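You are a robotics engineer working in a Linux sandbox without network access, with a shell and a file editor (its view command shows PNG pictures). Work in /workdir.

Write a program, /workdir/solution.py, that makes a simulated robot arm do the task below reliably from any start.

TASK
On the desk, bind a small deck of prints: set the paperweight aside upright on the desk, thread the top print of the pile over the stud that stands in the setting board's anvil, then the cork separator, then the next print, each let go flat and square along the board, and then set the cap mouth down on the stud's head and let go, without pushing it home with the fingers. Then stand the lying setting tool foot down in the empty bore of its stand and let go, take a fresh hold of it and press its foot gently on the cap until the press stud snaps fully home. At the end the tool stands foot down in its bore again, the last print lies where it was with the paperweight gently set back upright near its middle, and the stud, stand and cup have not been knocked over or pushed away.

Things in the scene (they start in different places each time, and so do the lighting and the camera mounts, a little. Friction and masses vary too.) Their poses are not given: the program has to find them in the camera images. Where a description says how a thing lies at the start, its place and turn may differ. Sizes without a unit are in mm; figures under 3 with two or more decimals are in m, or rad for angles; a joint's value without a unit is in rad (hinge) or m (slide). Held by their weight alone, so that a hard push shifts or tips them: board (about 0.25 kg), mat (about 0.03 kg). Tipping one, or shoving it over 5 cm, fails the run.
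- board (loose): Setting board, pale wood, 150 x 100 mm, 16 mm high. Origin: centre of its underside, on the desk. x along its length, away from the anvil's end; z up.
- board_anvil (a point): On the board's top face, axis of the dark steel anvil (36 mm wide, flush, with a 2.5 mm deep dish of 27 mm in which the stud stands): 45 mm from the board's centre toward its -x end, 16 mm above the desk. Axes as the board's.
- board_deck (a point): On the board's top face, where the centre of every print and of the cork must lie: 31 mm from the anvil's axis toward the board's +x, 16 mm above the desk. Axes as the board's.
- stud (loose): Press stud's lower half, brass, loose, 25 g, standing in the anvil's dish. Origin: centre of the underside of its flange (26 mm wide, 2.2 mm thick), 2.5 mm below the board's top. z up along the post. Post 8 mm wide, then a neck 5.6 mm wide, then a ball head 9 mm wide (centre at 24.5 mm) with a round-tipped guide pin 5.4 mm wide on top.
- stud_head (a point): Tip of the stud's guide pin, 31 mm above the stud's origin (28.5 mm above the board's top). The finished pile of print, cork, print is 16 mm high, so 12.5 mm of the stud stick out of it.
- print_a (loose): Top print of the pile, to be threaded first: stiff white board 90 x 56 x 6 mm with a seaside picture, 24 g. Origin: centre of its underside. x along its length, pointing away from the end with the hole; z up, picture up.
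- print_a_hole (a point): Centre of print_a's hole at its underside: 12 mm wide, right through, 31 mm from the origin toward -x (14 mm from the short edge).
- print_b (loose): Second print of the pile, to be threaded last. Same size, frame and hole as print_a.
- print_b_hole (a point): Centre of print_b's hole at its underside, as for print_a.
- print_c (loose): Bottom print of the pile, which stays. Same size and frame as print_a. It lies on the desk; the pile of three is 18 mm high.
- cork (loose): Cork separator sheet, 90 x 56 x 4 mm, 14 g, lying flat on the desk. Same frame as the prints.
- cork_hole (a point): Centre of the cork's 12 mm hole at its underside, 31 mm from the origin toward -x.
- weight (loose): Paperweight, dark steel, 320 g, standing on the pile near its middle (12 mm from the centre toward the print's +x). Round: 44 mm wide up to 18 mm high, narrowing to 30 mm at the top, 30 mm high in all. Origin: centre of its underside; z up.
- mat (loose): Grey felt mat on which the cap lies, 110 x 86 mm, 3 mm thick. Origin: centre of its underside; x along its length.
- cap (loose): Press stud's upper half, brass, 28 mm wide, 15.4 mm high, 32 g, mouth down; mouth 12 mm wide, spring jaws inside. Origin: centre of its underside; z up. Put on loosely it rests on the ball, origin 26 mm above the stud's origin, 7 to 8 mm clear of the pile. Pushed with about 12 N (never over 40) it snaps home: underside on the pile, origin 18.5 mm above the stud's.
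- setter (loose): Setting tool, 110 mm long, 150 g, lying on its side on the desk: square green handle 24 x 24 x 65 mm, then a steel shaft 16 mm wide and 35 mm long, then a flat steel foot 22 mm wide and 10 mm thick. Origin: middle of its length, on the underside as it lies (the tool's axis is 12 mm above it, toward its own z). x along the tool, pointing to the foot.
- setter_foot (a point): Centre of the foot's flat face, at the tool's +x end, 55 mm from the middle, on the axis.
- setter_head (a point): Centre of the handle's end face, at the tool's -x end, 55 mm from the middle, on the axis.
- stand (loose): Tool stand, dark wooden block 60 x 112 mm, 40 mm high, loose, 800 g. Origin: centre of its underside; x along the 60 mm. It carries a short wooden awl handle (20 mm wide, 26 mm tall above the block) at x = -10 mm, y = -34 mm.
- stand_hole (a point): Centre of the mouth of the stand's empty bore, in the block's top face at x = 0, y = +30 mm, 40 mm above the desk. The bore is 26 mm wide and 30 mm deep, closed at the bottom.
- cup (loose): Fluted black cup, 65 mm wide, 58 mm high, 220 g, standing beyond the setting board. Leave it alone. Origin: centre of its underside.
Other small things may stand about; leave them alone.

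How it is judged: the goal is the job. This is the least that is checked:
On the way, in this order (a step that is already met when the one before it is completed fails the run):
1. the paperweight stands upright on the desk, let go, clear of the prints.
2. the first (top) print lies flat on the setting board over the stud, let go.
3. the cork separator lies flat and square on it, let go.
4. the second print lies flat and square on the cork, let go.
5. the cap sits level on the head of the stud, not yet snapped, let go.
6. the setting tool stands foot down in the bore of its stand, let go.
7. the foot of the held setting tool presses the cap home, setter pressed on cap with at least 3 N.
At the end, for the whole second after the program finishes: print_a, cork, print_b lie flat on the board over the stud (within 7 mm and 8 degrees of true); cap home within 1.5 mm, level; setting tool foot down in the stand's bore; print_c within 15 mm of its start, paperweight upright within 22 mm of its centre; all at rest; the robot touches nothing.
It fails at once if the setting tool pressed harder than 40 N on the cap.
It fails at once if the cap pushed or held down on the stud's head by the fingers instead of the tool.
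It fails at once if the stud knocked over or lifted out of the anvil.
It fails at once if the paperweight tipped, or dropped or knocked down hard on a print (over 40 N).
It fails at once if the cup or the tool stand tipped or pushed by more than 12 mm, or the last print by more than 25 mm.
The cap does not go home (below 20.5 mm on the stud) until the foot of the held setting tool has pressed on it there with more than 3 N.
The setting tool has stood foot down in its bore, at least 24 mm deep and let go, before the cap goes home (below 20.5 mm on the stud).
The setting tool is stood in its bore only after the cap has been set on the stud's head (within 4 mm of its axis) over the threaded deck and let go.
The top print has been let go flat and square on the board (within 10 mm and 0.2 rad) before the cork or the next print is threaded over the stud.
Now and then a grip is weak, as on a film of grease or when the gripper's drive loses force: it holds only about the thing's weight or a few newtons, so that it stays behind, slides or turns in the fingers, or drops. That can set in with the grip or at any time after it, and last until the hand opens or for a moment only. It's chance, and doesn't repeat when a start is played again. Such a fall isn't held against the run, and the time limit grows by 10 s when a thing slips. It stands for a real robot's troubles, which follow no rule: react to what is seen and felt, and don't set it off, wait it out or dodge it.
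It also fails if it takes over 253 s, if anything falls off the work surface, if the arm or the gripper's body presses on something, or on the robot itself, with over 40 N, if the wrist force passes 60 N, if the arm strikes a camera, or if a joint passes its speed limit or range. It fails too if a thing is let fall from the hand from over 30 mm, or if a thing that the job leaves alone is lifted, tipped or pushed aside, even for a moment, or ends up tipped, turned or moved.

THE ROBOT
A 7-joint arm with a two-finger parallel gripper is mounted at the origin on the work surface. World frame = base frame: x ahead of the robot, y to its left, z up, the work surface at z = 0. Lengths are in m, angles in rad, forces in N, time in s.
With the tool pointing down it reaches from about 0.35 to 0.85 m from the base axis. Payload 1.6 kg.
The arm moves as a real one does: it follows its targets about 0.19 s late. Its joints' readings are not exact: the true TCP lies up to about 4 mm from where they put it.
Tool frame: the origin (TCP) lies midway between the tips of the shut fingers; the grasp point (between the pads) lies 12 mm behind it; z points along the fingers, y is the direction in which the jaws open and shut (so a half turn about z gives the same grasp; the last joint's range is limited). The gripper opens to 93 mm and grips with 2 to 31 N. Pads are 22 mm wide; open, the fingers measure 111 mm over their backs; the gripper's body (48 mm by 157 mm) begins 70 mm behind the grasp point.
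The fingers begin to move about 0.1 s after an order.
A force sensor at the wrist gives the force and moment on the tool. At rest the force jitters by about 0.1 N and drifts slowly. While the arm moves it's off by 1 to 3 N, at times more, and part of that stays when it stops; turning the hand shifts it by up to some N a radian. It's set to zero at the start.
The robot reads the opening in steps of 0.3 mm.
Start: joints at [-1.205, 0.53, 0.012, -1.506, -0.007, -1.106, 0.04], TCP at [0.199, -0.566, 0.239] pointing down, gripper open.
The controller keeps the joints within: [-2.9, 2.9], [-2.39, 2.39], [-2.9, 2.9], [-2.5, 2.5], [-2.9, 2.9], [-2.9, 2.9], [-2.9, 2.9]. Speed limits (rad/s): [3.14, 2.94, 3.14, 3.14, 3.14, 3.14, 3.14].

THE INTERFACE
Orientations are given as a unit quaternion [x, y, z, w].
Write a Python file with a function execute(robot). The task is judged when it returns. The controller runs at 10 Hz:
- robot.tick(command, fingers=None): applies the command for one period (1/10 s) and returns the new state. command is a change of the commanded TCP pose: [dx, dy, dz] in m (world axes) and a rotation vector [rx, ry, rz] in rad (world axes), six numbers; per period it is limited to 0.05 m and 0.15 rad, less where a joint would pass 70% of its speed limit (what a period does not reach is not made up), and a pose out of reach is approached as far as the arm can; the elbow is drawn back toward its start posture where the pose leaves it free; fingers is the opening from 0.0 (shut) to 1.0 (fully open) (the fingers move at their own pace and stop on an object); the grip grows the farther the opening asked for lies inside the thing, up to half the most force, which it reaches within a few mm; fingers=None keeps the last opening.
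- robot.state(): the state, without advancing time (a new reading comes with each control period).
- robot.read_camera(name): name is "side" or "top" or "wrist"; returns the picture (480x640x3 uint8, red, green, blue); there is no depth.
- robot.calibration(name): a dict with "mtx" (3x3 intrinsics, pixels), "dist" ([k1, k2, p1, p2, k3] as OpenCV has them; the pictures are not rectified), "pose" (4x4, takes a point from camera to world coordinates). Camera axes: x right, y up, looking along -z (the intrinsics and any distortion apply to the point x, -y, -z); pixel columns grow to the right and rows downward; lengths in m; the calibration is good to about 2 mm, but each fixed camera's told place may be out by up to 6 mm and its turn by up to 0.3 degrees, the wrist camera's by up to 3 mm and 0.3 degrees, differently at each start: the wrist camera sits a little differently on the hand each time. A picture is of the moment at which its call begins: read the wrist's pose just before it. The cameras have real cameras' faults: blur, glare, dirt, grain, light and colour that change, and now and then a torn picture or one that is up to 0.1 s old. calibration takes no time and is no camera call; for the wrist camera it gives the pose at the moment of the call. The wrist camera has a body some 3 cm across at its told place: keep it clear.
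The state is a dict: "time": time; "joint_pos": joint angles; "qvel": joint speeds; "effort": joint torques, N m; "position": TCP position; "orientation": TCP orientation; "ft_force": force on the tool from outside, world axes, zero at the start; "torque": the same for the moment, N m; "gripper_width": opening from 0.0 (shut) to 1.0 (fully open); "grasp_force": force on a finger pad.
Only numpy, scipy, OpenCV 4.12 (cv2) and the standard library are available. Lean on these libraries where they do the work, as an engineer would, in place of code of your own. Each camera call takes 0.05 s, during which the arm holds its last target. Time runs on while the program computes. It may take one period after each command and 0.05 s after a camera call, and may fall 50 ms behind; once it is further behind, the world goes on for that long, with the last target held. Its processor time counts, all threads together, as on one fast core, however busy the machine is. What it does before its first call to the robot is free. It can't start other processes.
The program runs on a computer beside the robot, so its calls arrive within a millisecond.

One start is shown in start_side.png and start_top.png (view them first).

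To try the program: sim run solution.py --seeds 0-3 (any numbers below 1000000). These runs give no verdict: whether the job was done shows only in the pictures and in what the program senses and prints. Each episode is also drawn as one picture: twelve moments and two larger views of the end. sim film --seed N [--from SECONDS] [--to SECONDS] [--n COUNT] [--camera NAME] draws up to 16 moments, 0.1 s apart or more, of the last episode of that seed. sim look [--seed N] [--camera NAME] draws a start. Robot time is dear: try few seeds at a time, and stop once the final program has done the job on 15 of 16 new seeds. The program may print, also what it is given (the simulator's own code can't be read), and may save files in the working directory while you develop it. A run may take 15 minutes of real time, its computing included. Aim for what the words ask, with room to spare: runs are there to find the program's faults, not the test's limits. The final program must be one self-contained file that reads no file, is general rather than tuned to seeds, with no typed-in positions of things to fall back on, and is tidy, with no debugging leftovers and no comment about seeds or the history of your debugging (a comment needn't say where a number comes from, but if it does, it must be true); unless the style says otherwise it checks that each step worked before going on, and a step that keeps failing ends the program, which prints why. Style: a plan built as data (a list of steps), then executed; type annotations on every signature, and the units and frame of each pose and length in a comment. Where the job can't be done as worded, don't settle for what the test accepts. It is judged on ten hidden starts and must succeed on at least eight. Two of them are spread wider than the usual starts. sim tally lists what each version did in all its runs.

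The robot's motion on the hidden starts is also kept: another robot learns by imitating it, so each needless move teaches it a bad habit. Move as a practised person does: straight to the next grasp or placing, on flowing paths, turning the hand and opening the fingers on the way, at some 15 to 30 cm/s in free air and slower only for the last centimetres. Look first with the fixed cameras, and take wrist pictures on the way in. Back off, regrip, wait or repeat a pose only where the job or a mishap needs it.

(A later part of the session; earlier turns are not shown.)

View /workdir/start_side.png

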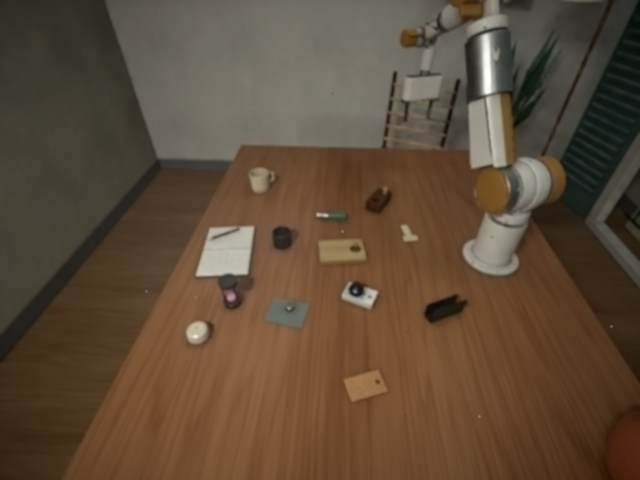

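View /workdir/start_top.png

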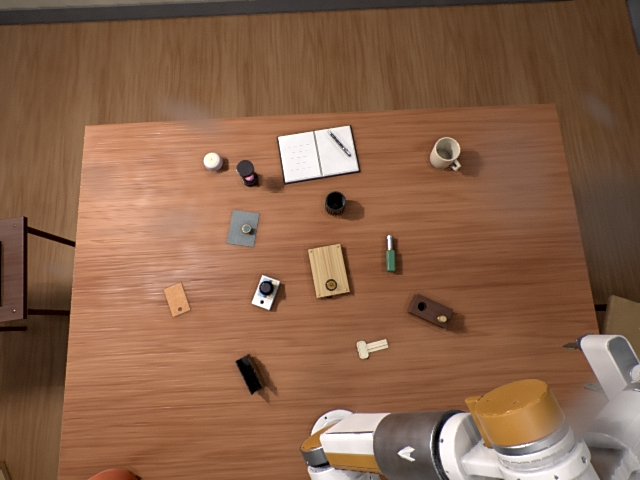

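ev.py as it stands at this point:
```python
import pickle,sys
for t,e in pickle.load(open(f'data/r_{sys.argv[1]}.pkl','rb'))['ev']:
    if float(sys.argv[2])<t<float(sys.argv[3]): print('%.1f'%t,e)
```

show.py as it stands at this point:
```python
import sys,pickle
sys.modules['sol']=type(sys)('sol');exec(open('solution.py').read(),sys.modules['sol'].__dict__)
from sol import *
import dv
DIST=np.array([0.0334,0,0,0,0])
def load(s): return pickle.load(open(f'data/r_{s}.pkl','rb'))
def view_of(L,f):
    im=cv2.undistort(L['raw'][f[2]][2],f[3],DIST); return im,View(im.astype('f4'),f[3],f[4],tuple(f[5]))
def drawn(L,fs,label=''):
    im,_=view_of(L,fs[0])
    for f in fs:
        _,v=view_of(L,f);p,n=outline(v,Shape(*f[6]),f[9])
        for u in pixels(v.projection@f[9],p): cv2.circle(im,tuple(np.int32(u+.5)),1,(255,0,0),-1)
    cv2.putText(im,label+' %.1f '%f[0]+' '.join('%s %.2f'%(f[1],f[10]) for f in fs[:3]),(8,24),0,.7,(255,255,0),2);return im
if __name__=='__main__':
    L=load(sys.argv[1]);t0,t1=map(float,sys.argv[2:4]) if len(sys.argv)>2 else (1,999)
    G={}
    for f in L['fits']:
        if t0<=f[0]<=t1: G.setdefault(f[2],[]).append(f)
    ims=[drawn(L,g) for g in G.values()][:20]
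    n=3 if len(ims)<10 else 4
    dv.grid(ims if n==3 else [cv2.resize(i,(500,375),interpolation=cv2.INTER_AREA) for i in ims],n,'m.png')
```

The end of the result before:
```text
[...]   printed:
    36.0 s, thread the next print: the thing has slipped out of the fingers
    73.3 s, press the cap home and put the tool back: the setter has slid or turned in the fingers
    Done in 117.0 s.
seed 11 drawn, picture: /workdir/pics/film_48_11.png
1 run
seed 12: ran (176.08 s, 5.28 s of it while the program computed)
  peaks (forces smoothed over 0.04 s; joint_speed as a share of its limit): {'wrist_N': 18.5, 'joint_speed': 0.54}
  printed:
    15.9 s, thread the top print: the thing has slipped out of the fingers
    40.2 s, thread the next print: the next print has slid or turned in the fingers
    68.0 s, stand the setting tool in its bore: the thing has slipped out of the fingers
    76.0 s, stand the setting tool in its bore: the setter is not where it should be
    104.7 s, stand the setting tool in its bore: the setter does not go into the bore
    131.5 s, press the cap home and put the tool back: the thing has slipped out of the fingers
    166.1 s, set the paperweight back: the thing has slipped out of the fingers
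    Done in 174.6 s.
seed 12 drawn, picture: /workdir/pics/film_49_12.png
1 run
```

```bash
cd /workdir; python3 ev.py 14 0 12; echo; python3 ev.py 11 32 42; echo ..; python3 ev.py 11 60 120; echo; python3 ev.py 12 66 176; python3 show.py 14 8 12
```

View /workdir/m.png

```text
5.8 fit PRINT   sup 0.91 at [369.7 326.3  14.2] d [ 2.6 -6.2  2.2] rot [ 0.  -0.1 -2.7]
5.8 fit WEIGHT  sup 0.92 at [380.9 330.3  20.1] d [-0.1  0.  -0.1] rot [-0.1  0.1  0. ]
7.2 lower -> None  F [-1.3 -0.5 -0.1 -0.3  0.1] off [-0.   0.1 -0.2]
7.5 grip 42.7 mm 15.5 N z 27.3
8.8 lower raised Slipped('the thing has slipped out of the fingers')
9.3 let go
11.2 fit WEIGHT  sup 0.40 at [356.9 385.7   2.2] d [-3.8  0.6  0. ] rot [-0.  0.  0.]
11.2 fit WEIGHT  sup 0.46 at [358.1 387.5  16.2] d [-2.1  1.9  0. ] rot [ 0. -0. -0.]
11.2 fit WEIGHT  sup 0.45 at [360.  388.7  30.2] d [ 0.1  2.3 -0.1] rot [-0. -0. -0.]
11.2 fit WEIGHT  sup 0.27 at [345.3 370.9   2.2] d [-19.8  -9.4  -0. ] rot [-0.  0.  0.]
11.2 fit WEIGHT  sup 0.25 at [389.3 343.2  16.2] d [ 12.3 -50.4  -0.1] rot [-0.  0. -0.]
11.2 fit WEIGHT  sup 0.00 at [360.7 386.5  30.2] d [-0. -0.  0.] rot [ 0.  0. -0.]
11.2 fit WEIGHT  sup 0.30 at [389.  339.1   2.2] d [ 10.6 -54.2  -0. ] rot [-0.  0.  0.]
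11.2 fit WEIGHT  sup 0.25 at [389.3 343.2  16.2] d [ 12.3 -50.4  -0.1] rot [-0.  0. -0.]
11.2 fit WEIGHT  sup 0.30 at [389.8 343.5  30.2] d [ 12.8 -50.2   0. ] rot [-0. -0. -0.]

32.1 lower -> None  F [0.6 0.5 0.5 0.3 0.4] off [ 0.2  0.2 -0.6]
32.5 grip 54.9 mm 15.5 N z 11.5
33.5 fit PRINT   sup 0.68 at [575.6 189.5  65.8] d [ 0.   0.1 -0. ] rot [-0.   0.  -0.2]
33.5    in hand [ 8.  -0.2  1.8]
34.6 fit PRINT   sup 0.78 at [549.4   6.9  66.8] d [-0.   0.2  0. ] rot [-0. -0. -0.]
34.6    in hand [ 8.  -0.4  1.8]
34.6 fit BOARD   sup 1.00 at [561.9  -0.5   2.9] d [-0.  -0.1  0. ] rot [-0. -0. -0.]
36.0 lower raised Slipped('the thing has slipped out of the fingers')
36.5 let go
38.2 fit PRINT   sup 0.98 at [548.1  -1.6  29. ] d [ 1.6 -6.1 25. ] rot [-0.7 -0.3 -5.2]
38.2 fit PRINT   sup 0.98 at [548.2  -1.6  29. ] d [ 1.7 -6.1 11. ] rot [-0.7 -0.4 -5.2]
38.2 fit PRINT   sup 0.98 at [548.2  -1.6  29.1] d [ 1.7 -6.1 -2.9] rot [-0.7 -0.4 -5.2]
41.4 fit PRINT   sup 0.90 at [548.4  -1.2  28.6] d [0.  0.4 0.1] rot [-0.1 -0.1 -0. ]
..
61.2 fit SETTER  sup 0.76 at [ 530.5 -193.9  127.5] d [-0.  -0.1  0. ] rot [ 0.  -0.   0.2]
61.2    in hand [20.8 -0.4 15.1]
61.2 fit STAND   sup 0.71 at [ 528.2 -217.4    2.3] d [ 7.8 -4.5 -0.1] rot [-0.1  0.1 -1.3]
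64.5 lower -> -0.01  F [-0.6  1.4  3.3  3.1  0.1] off [-0.1 -0.  -0. ]
65.0 let go
66.9 fit SETTER  sup 0.65 at [ 529.5 -177.3   67.7] d [-0.4  0.7  1.1] rot [0.1 0.1 0.2]
67.3 grip 23.8 mm 15.5 N z 92.5
68.3 fit SETTER  sup 0.97 at [ 527.8 -138.9  139.1] d [-0.  -0.4 -0. ] rot [ 0.  -0.  -0.4]
68.3    in hand [-11.4  -0.4  24.7]
69.5 fit SETTER  sup 0.80 at [515.7  25.9 129.1] d [-0. -0. -0.] rot [ 0.  -0.   0.2]
69.5    in hand [-11.4  -0.4  24.7]
69.5 fit BOARD   sup 1.00 at [561.2  -0.7   2.8] d [-0.9 -0.3 -0.1] rot [ 0.  -0.  -0.1]
71.2 lower -> None  F [0.4 0.7 0.7 0.6 0.7] off [-0.1 -0.1 -1.4]
73.2 fit SETTER  sup 0.22 at [519.2 -11.6 139.8] d [-0.   0.6 -0. ] rot [-0.   0.  -1.4]
73.2 fit SETTER  sup 0.52 at [518.6 -10.8 144.1] d [-4.3  0.3 -0.9] rot [-0.   4.4  0.3]
73.2 fit SETTER  sup 0.15 at [519.7 -22.9 140.8] d [-0.   0.3 -0. ] rot [0. 0. 1.]
73.2 fit SETTER  sup 0.35 at [521.8 -27.  152.1] d [-11.2   0.8   4.6] rot [-0.1 -4.  -0.7]
73.2 check_hold raised Mishap('the setter has slid or turned in the fingers')
77.7 lower -> None  F [0.5 0.2 0.5 0.3 0.1] off [-0.1 -0.  -4.3]
78.2 let go
79.7 fit SETTER  sup 0.28 at [ 529.  -175.6   59.1] d [ 8.2  0.8 -0.7] rot [-1.8  0.1  0.1]
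86.8 fit SETTER  sup 0.90 at [463.2 140.8   3.1] d [-1.5  5.1 -0.9] rot [-0.  0. -3.]
89.1 lower -> -1.41  F [0.8 4.8 7.3 6.2 2. ] off [-0.  -0.1 -1.3]
89.5 grip 23.8 mm 15.5 N z 7.5
90.1 fit SETTER  sup 0.82 at [463.5 140.4  48.3] d [0.  0.2 0. ] rot [-0.  -0.  -0.3]
90.1    in hand [20.6 -0.4 14.9]
92.2 fit SETTER  sup 0.72 at [ 530.8 -200.   128.1] d [-0.  0. -0.] rot [-0.  -0.   0.1]
92.2    in hand [20.6 -0.4 14.9]
92.2 fit STAND   sup 0.94 at [ 528.  -218.1    2.6] d [-0.  -0.7  0. ] rot [-0.  -0.  -0.1]
95.6 lower -> -0.93  F [-1.3  1.8  3.1  2.6 -1.2] off [ 0.1 -0.2 -0.9]
96.1 let go
98.2 fit SETTER  sup 0.55 at [ 535.4 -177.4   67.9] d [-0.3  0.7  0.5] rot [0.3 0.1 0. ]
98.7 grip 23.8 mm 15.5 N z 91.7
99.7 fit SETTER  sup 0.74 at [ 534.1 -138.1  139.1] d [-0. -0. -0.] rot [ 0.   0.  -0.1]
99.7    in hand [-12.   -0.7  23.9]
100.8 fit SETTER  sup 0.49 at [521.4  26.9 128.9] d [-0. -0. -0.] rot [ 0.  -0.   0.2]
100.8 fit SETTER  sup 0.88 at [521.4  26.7 130.9] d [-2.   0.1  0.2] rot [0.2 0.7 0. ]
100.8    in hand [-12.1  -0.6  23.8]
100.8 fit BOARD   sup 1.00 at [561.3  -0.5   2.6] d [ 0.   0.2 -0.2] rot [ 0.  0. -0.]
101.8 lower -> 4.18  F [-1.3 -1.1  3.   3.3 -1.3] off [-0.2  0.3  2.7]
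104.4 fit SETTER  sup 0.39 at [525.6 -22.4 140.6] d [-0. -0. -0.] rot [ 0.  -0.  -0.2]
104.4 fit SETTER  sup 0.86 at [525.6 -23.2 143.4] d [-2.8  0.2  0.7] rot [ 0.2  0.5 -0.7]
104.4    in hand [-12.1  -0.6  23.7]
105.4 fit SETTER  sup 0.51 at [ 534.7 -175.5  140. ] d [-0.  -0.1 -0. ] rot [ 0.  -0.   0.1]
105.4 fit SETTER  sup 0.86 at [ 534.6 -176.1  145.9] d [-5.9 -0.1  0.6] rot [-0.1  3.2 -0.9]
105.4    in hand [-11.5  -0.6  17.8]
105.4 fit STAND   sup 0.99 at [ 528.  -217.4    2.9] d [-0.1  0.7  0.3] rot [-0.   0.  -0.2]
107.8 lower -> 5.6  F [-1.  16.4 17.   5.2  0.5] off [ 0.2 -0.3  5.8]
108.3 let go
108.3 fit SETTER  sup 0.56 at [ 537.2 -178.9   66.9] d [0.9 2.6 2.2] rot [ 1.5 -0.  -0.3]
112.6 lower -> None  F [-0.3  0.   0.4  0.3  0.5] off [-0.4 -0.3 -0.5]
112.9 grip 42.7 mm 15.5 N z 10.8
115.5 lower -> -0.39  F [-2.7 -3.   1.5  3.4 -2.2] off [-0.1 -0.1 -0.3]
115.9 let go
115.9 fit WEIGHT  sup 0.61 at [591.4 279.8   9.8] d [ 0.1  0.3 -0.2] rot [-0.  -0.  -0.2]
117.0 fit PRINT   sup 0.93 at [587.8 281.7   4. ] d [ 0. -0. -0.] rot [-0.  -0.1 -0. ]

66.2 fit SETTER  sup 0.78 at [ 544.3 -183.2   47.5] d [0.  0.3 0. ] rot [ 0.  -0.  -0.6]
66.2    in hand [20.8 -0.1 15.1]
68.5 let go
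69.8 fit SETTER  sup 0.26 at [ 374.4 -301.4   70.9] d [-4.3 -5.7 -1.4] rot [-2.1  0.2  0.1]
75.9 fit SETTER  sup 0.48 at [ 358.1 -166.1    2.4] d [ 3.3 -7.4 -0.2] rot [ 0.1  0.  -4.9]
75.9 fit SETTER  sup 0.48 at [ 358.2 -165.9    2.4] d [ 3.3 -7.2 -0.2] rot [ 0.1  0.  -4.6]
75.9 fit SETTER  sup 0.47 at [ 358.1 -166.1    2.4] d [ 3.3 -7.5 -0.2] rot [ 0.1  0.  -5. ]
82.7 fit SETTER  sup 0.51 at [ 358.1 -166.1    2.4] d [ 3.3 -7.5 -0.3] rot [ 0.1  0.  -4.9]
85.0 lower -> -1.44  F [-0.1  0.3  6.1 12.6  2.9] off [ 2.8 -0.9 -1.3]
85.4 grip 23.8 mm 15.4 N z 5.7
86.0 fit SETTER  sup 0.32 at [ 358.1 -166.6   45.6] d [0.  0.6 0. ] rot [-0.   0.  -1.9]
86.0 fit SETTER  sup 0.71 at [ 360.4 -168.9   40.7] d [ 3.3 -0.  -4.9] rot [-0.   7.8 -1.1]
86.0    in hand [22.8  0.7 16.6]
88.6 fit SETTER  sup 0.67 at [ 390.2 -295.9  120.2] d [-0.  -0.5 -0. ] rot [0.  0.  0.6]
88.6    in hand [22.7  1.2 16.6]
88.6 fit STAND   sup 0.97 at [ 370.1 -325.9    2. ] d [ 2.6 -8.6  0.8] rot [-0.1  0.  -1.4]
90.6 lower -> 24.34  F [ 9.2 16.7  9.1  2.2  0.5] off [-0.7  0.1 24.4]
92.8 lower -> 24.36  F [14.  19.5  9.5  3.   1.3] off [-0.6 -0.1 24.4]
95.1 lower -> 23.37  F [14.9  8.1  3.   1.7  0.1] off [-0.7  0.1 23.5]
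97.4 lower -> 24.5  F [16.5  8.4  3.1  1.7  0.2] off [-0.5 -0.2 24.8]
99.7 lower -> 22.45  F [12.2 17.5  8.9  2.5  0.8] off [-1.2  0.2 22.4]
101.9 lower -> 23.67  F [ 5.6 13.9  7.1  2.4  1.1] off [-0.5 -0.1 23.8]
104.1 lower -> 23.42  F [ 6.7 14.7  8.2  2.9  1.3] off [-0.8  0.1 23.5]
111.0 lower -> 1.31  F [-1.6 -1.4  5.8  6.3 -0.4] off [-0.3 -0.2  0.8]
111.5 let go
118.5 fit SETTER  sup 0.84 at [ 356.9 -164.4    1.8] d [ 4.  -5.1 -0.9] rot [ 0.1  0.  -5.3]
120.6 lower -> -1.38  F [ 0.2  3.5 12.2  6.9  1.4] off [ 0.8 -0.4 -1.2]
121.0 grip 23.8 mm 15.5 N z 4.9
121.6 fit SETTER  sup 0.79 at [ 356.5 -165.1   45.5] d [0.  0.2 0. ] rot [-0.  -0.  -0.7]
121.6    in hand [22.9 -0.1 10.3]
123.5 fit SETTER  sup 0.81 at [ 394.2 -305.   125.9] d [-0. -0. -0.] rot [-0.  -0.   0.2]
123.5    in hand [22.9 -0.1 10.3]
123.5 fit STAND   sup 1.00 at [ 370.2 -325.9    2.1] d [0.1 0.1 0.8] rot [-0.1  0.  -0. ]
126.5 lower -> 0.75  F [-1.8  2.   4.3  3.1  0.8] off [ 0.7 -0.4  0.8]
127.0 let go
129.2 fit SETTER  sup 0.67 at [ 374.4 -292.3   68.1] d [-1.2  0.6  1.4] rot [-0. -0.  0.]
129.6 grip 23.8 mm 15.5 N z 92.5
130.9 fit SETTER  sup 0.81 at [ 416.8 -185.   140.3] d [-0. -0. -0.] rot [ 0.  -0.   0.1]
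130.9    in hand [-11.5  -0.4  24.4]
132.0 let go
138.9 fit SETTER  sup 0.92 at [520.5 -69.    2.9] d [3.5 2.1 0.2] rot [-0.  -0.1 -1.1]
140.7 lower -> 0.08  F [0.6 0.3 4.6 5.9 2.5] off [ 0.9 -0.4  0.2]
141.1 grip 23.8 mm 15.4 N z 7.4
141.7 fit SETTER  sup 0.66 at [520.4 -70.1  48.5] d [0.  0.6 0. ] rot [ 0.  -0.  -0.7]
141.7    in hand [21.2  0.2 14.8]
143.6 fit SETTER  sup 0.77 at [ 378.4 -309.5  127.6] d [ 0. -0.  0.] rot [-0.  -0.  -0.3]
143.6    in hand [21.2  0.2 14.8]
143.6 fit STAND   sup 0.91 at [ 369.7 -326.8    2.8] d [-0.1 -1.1  0. ] rot [-0. -0.  0.]
146.9 lower -> -0.85  F [-1.3  3.   5.   3.3  0.8] off [ 1.  -0.4 -0.9]
147.4 let go
149.6 fit SETTER  sup 0.52 at [ 388.8 -290.1   68.1] d [-0.5  0.8  1.1] rot [ 0.6  0.  -0.1]
150.1 grip 23.8 mm 15.5 N z 91.5
151.3 fit SETTER  sup 0.76 at [ 432.3 -183.1  140.4] d [-0.   0.7 -0. ] rot [-0.  -0.   0.2]
151.3    in hand [-10.8  -0.6  23.4]
152.8 fit SETTER  sup 0.78 at [521.   50.5 128.6] d [ 0. -0.  0.] rot [-0.  0.  0.]
152.8    in hand [-10.8  -0.5  23.4]
152.8 fit BOARD   sup 0.98 at [557.3  29.4   2.3] d [-0.1 -0.4 -0.1] rot [0.  0.  0.2]
154.3 lower -> 0.62  F [-1.3  1.3  3.   2.9  0.4] off [ 1.  -0.3  0.6]
156.8 fit SETTER  sup 0.68 at [475.3 -68.4 140.6] d [-0. -0. -0.] rot [-0.   0.  -0.4]
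156.8    in hand [-10.9  -0.5  24.2]
158.2 fit SETTER  sup 0.34 at [ 388.9 -287.7  139.7] d [-0.  -0.1 -0. ] rot [-0.  -0.  -0.5]
158.2 fit SETTER  sup 0.91 at [ 389.  -287.6  144.4] d [-4.7 -0.1 -0.2] rot [-0.2  2.6 -0.3]
158.2    in hand [-11.   -0.4  19.5]
158.2 fit STAND   sup 0.82 at [ 370.5 -326.3    3. ] d [0.5 0.9 0.3] rot [-0. -0. -0.]
160.7 lower -> 3.64  F [-1.5 18.7 16.6  6.8  1.1] off [ 0.8 -0.5  3.8]
161.2 let go
161.2 fit SETTER  sup 0.62 at [ 388.7 -289.1   68.5] d [-0.6 -0.3  0.9] rot [-1.3  0.1  0. ]
165.2 lower -> None  F [-0.2 -0.   0.7  0.1  0. ] off [ 0.8 -0.4 -0. ]
165.4 grip 42.7 mm 15.5 N z 9.2
166.1 lower raised Slipped('the thing has slipped out of the fingers')
166.6 let go
168.4 fit WEIGHT  sup 0.96 at [427.4 140.2   2.6] d [ 0.8  0.9 -0.1] rot [-0.  0. -0.]
168.4 fit WEIGHT  sup 0.38 at [430.9 138.4  16.7] d [ 4.6  0.1 -0. ] rot [-0. -0. -0.]
168.4 fit WEIGHT  sup 0.52 at [434.1 137.1  30.7] d [ 8.  -0.5 -0. ] rot [-0. -0.  0.]
168.4 fit WEIGHT  sup 0.97 at [427.4 140.2   2.6] d [-0.  -0.  -0.1] rot [-0.  0. -0.]
170.1 lower -> None  F [ 0.2 -0.   0.2 -0.1  0.3] off [ 1.1 -0.3 -0.6]
170.4 grip 42.7 mm 15.4 N z 9.0
173.1 lower -> 0.5  F [-3.3  5.2  7.   4.3 -1.1] off [ 0.9 -0.3  0.6]
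173.5 let go
173.5 fit WEIGHT  sup 0.78 at [569.5 149.4   8.3] d [-0.1 -0.5 -0.4] rot [-0.  0.  0.]
174.6 fit PRINT   sup 0.98 at [566.  151.2   2.7] d [0.  0.3 0.1] rot [ 0.  0. -0.]
```

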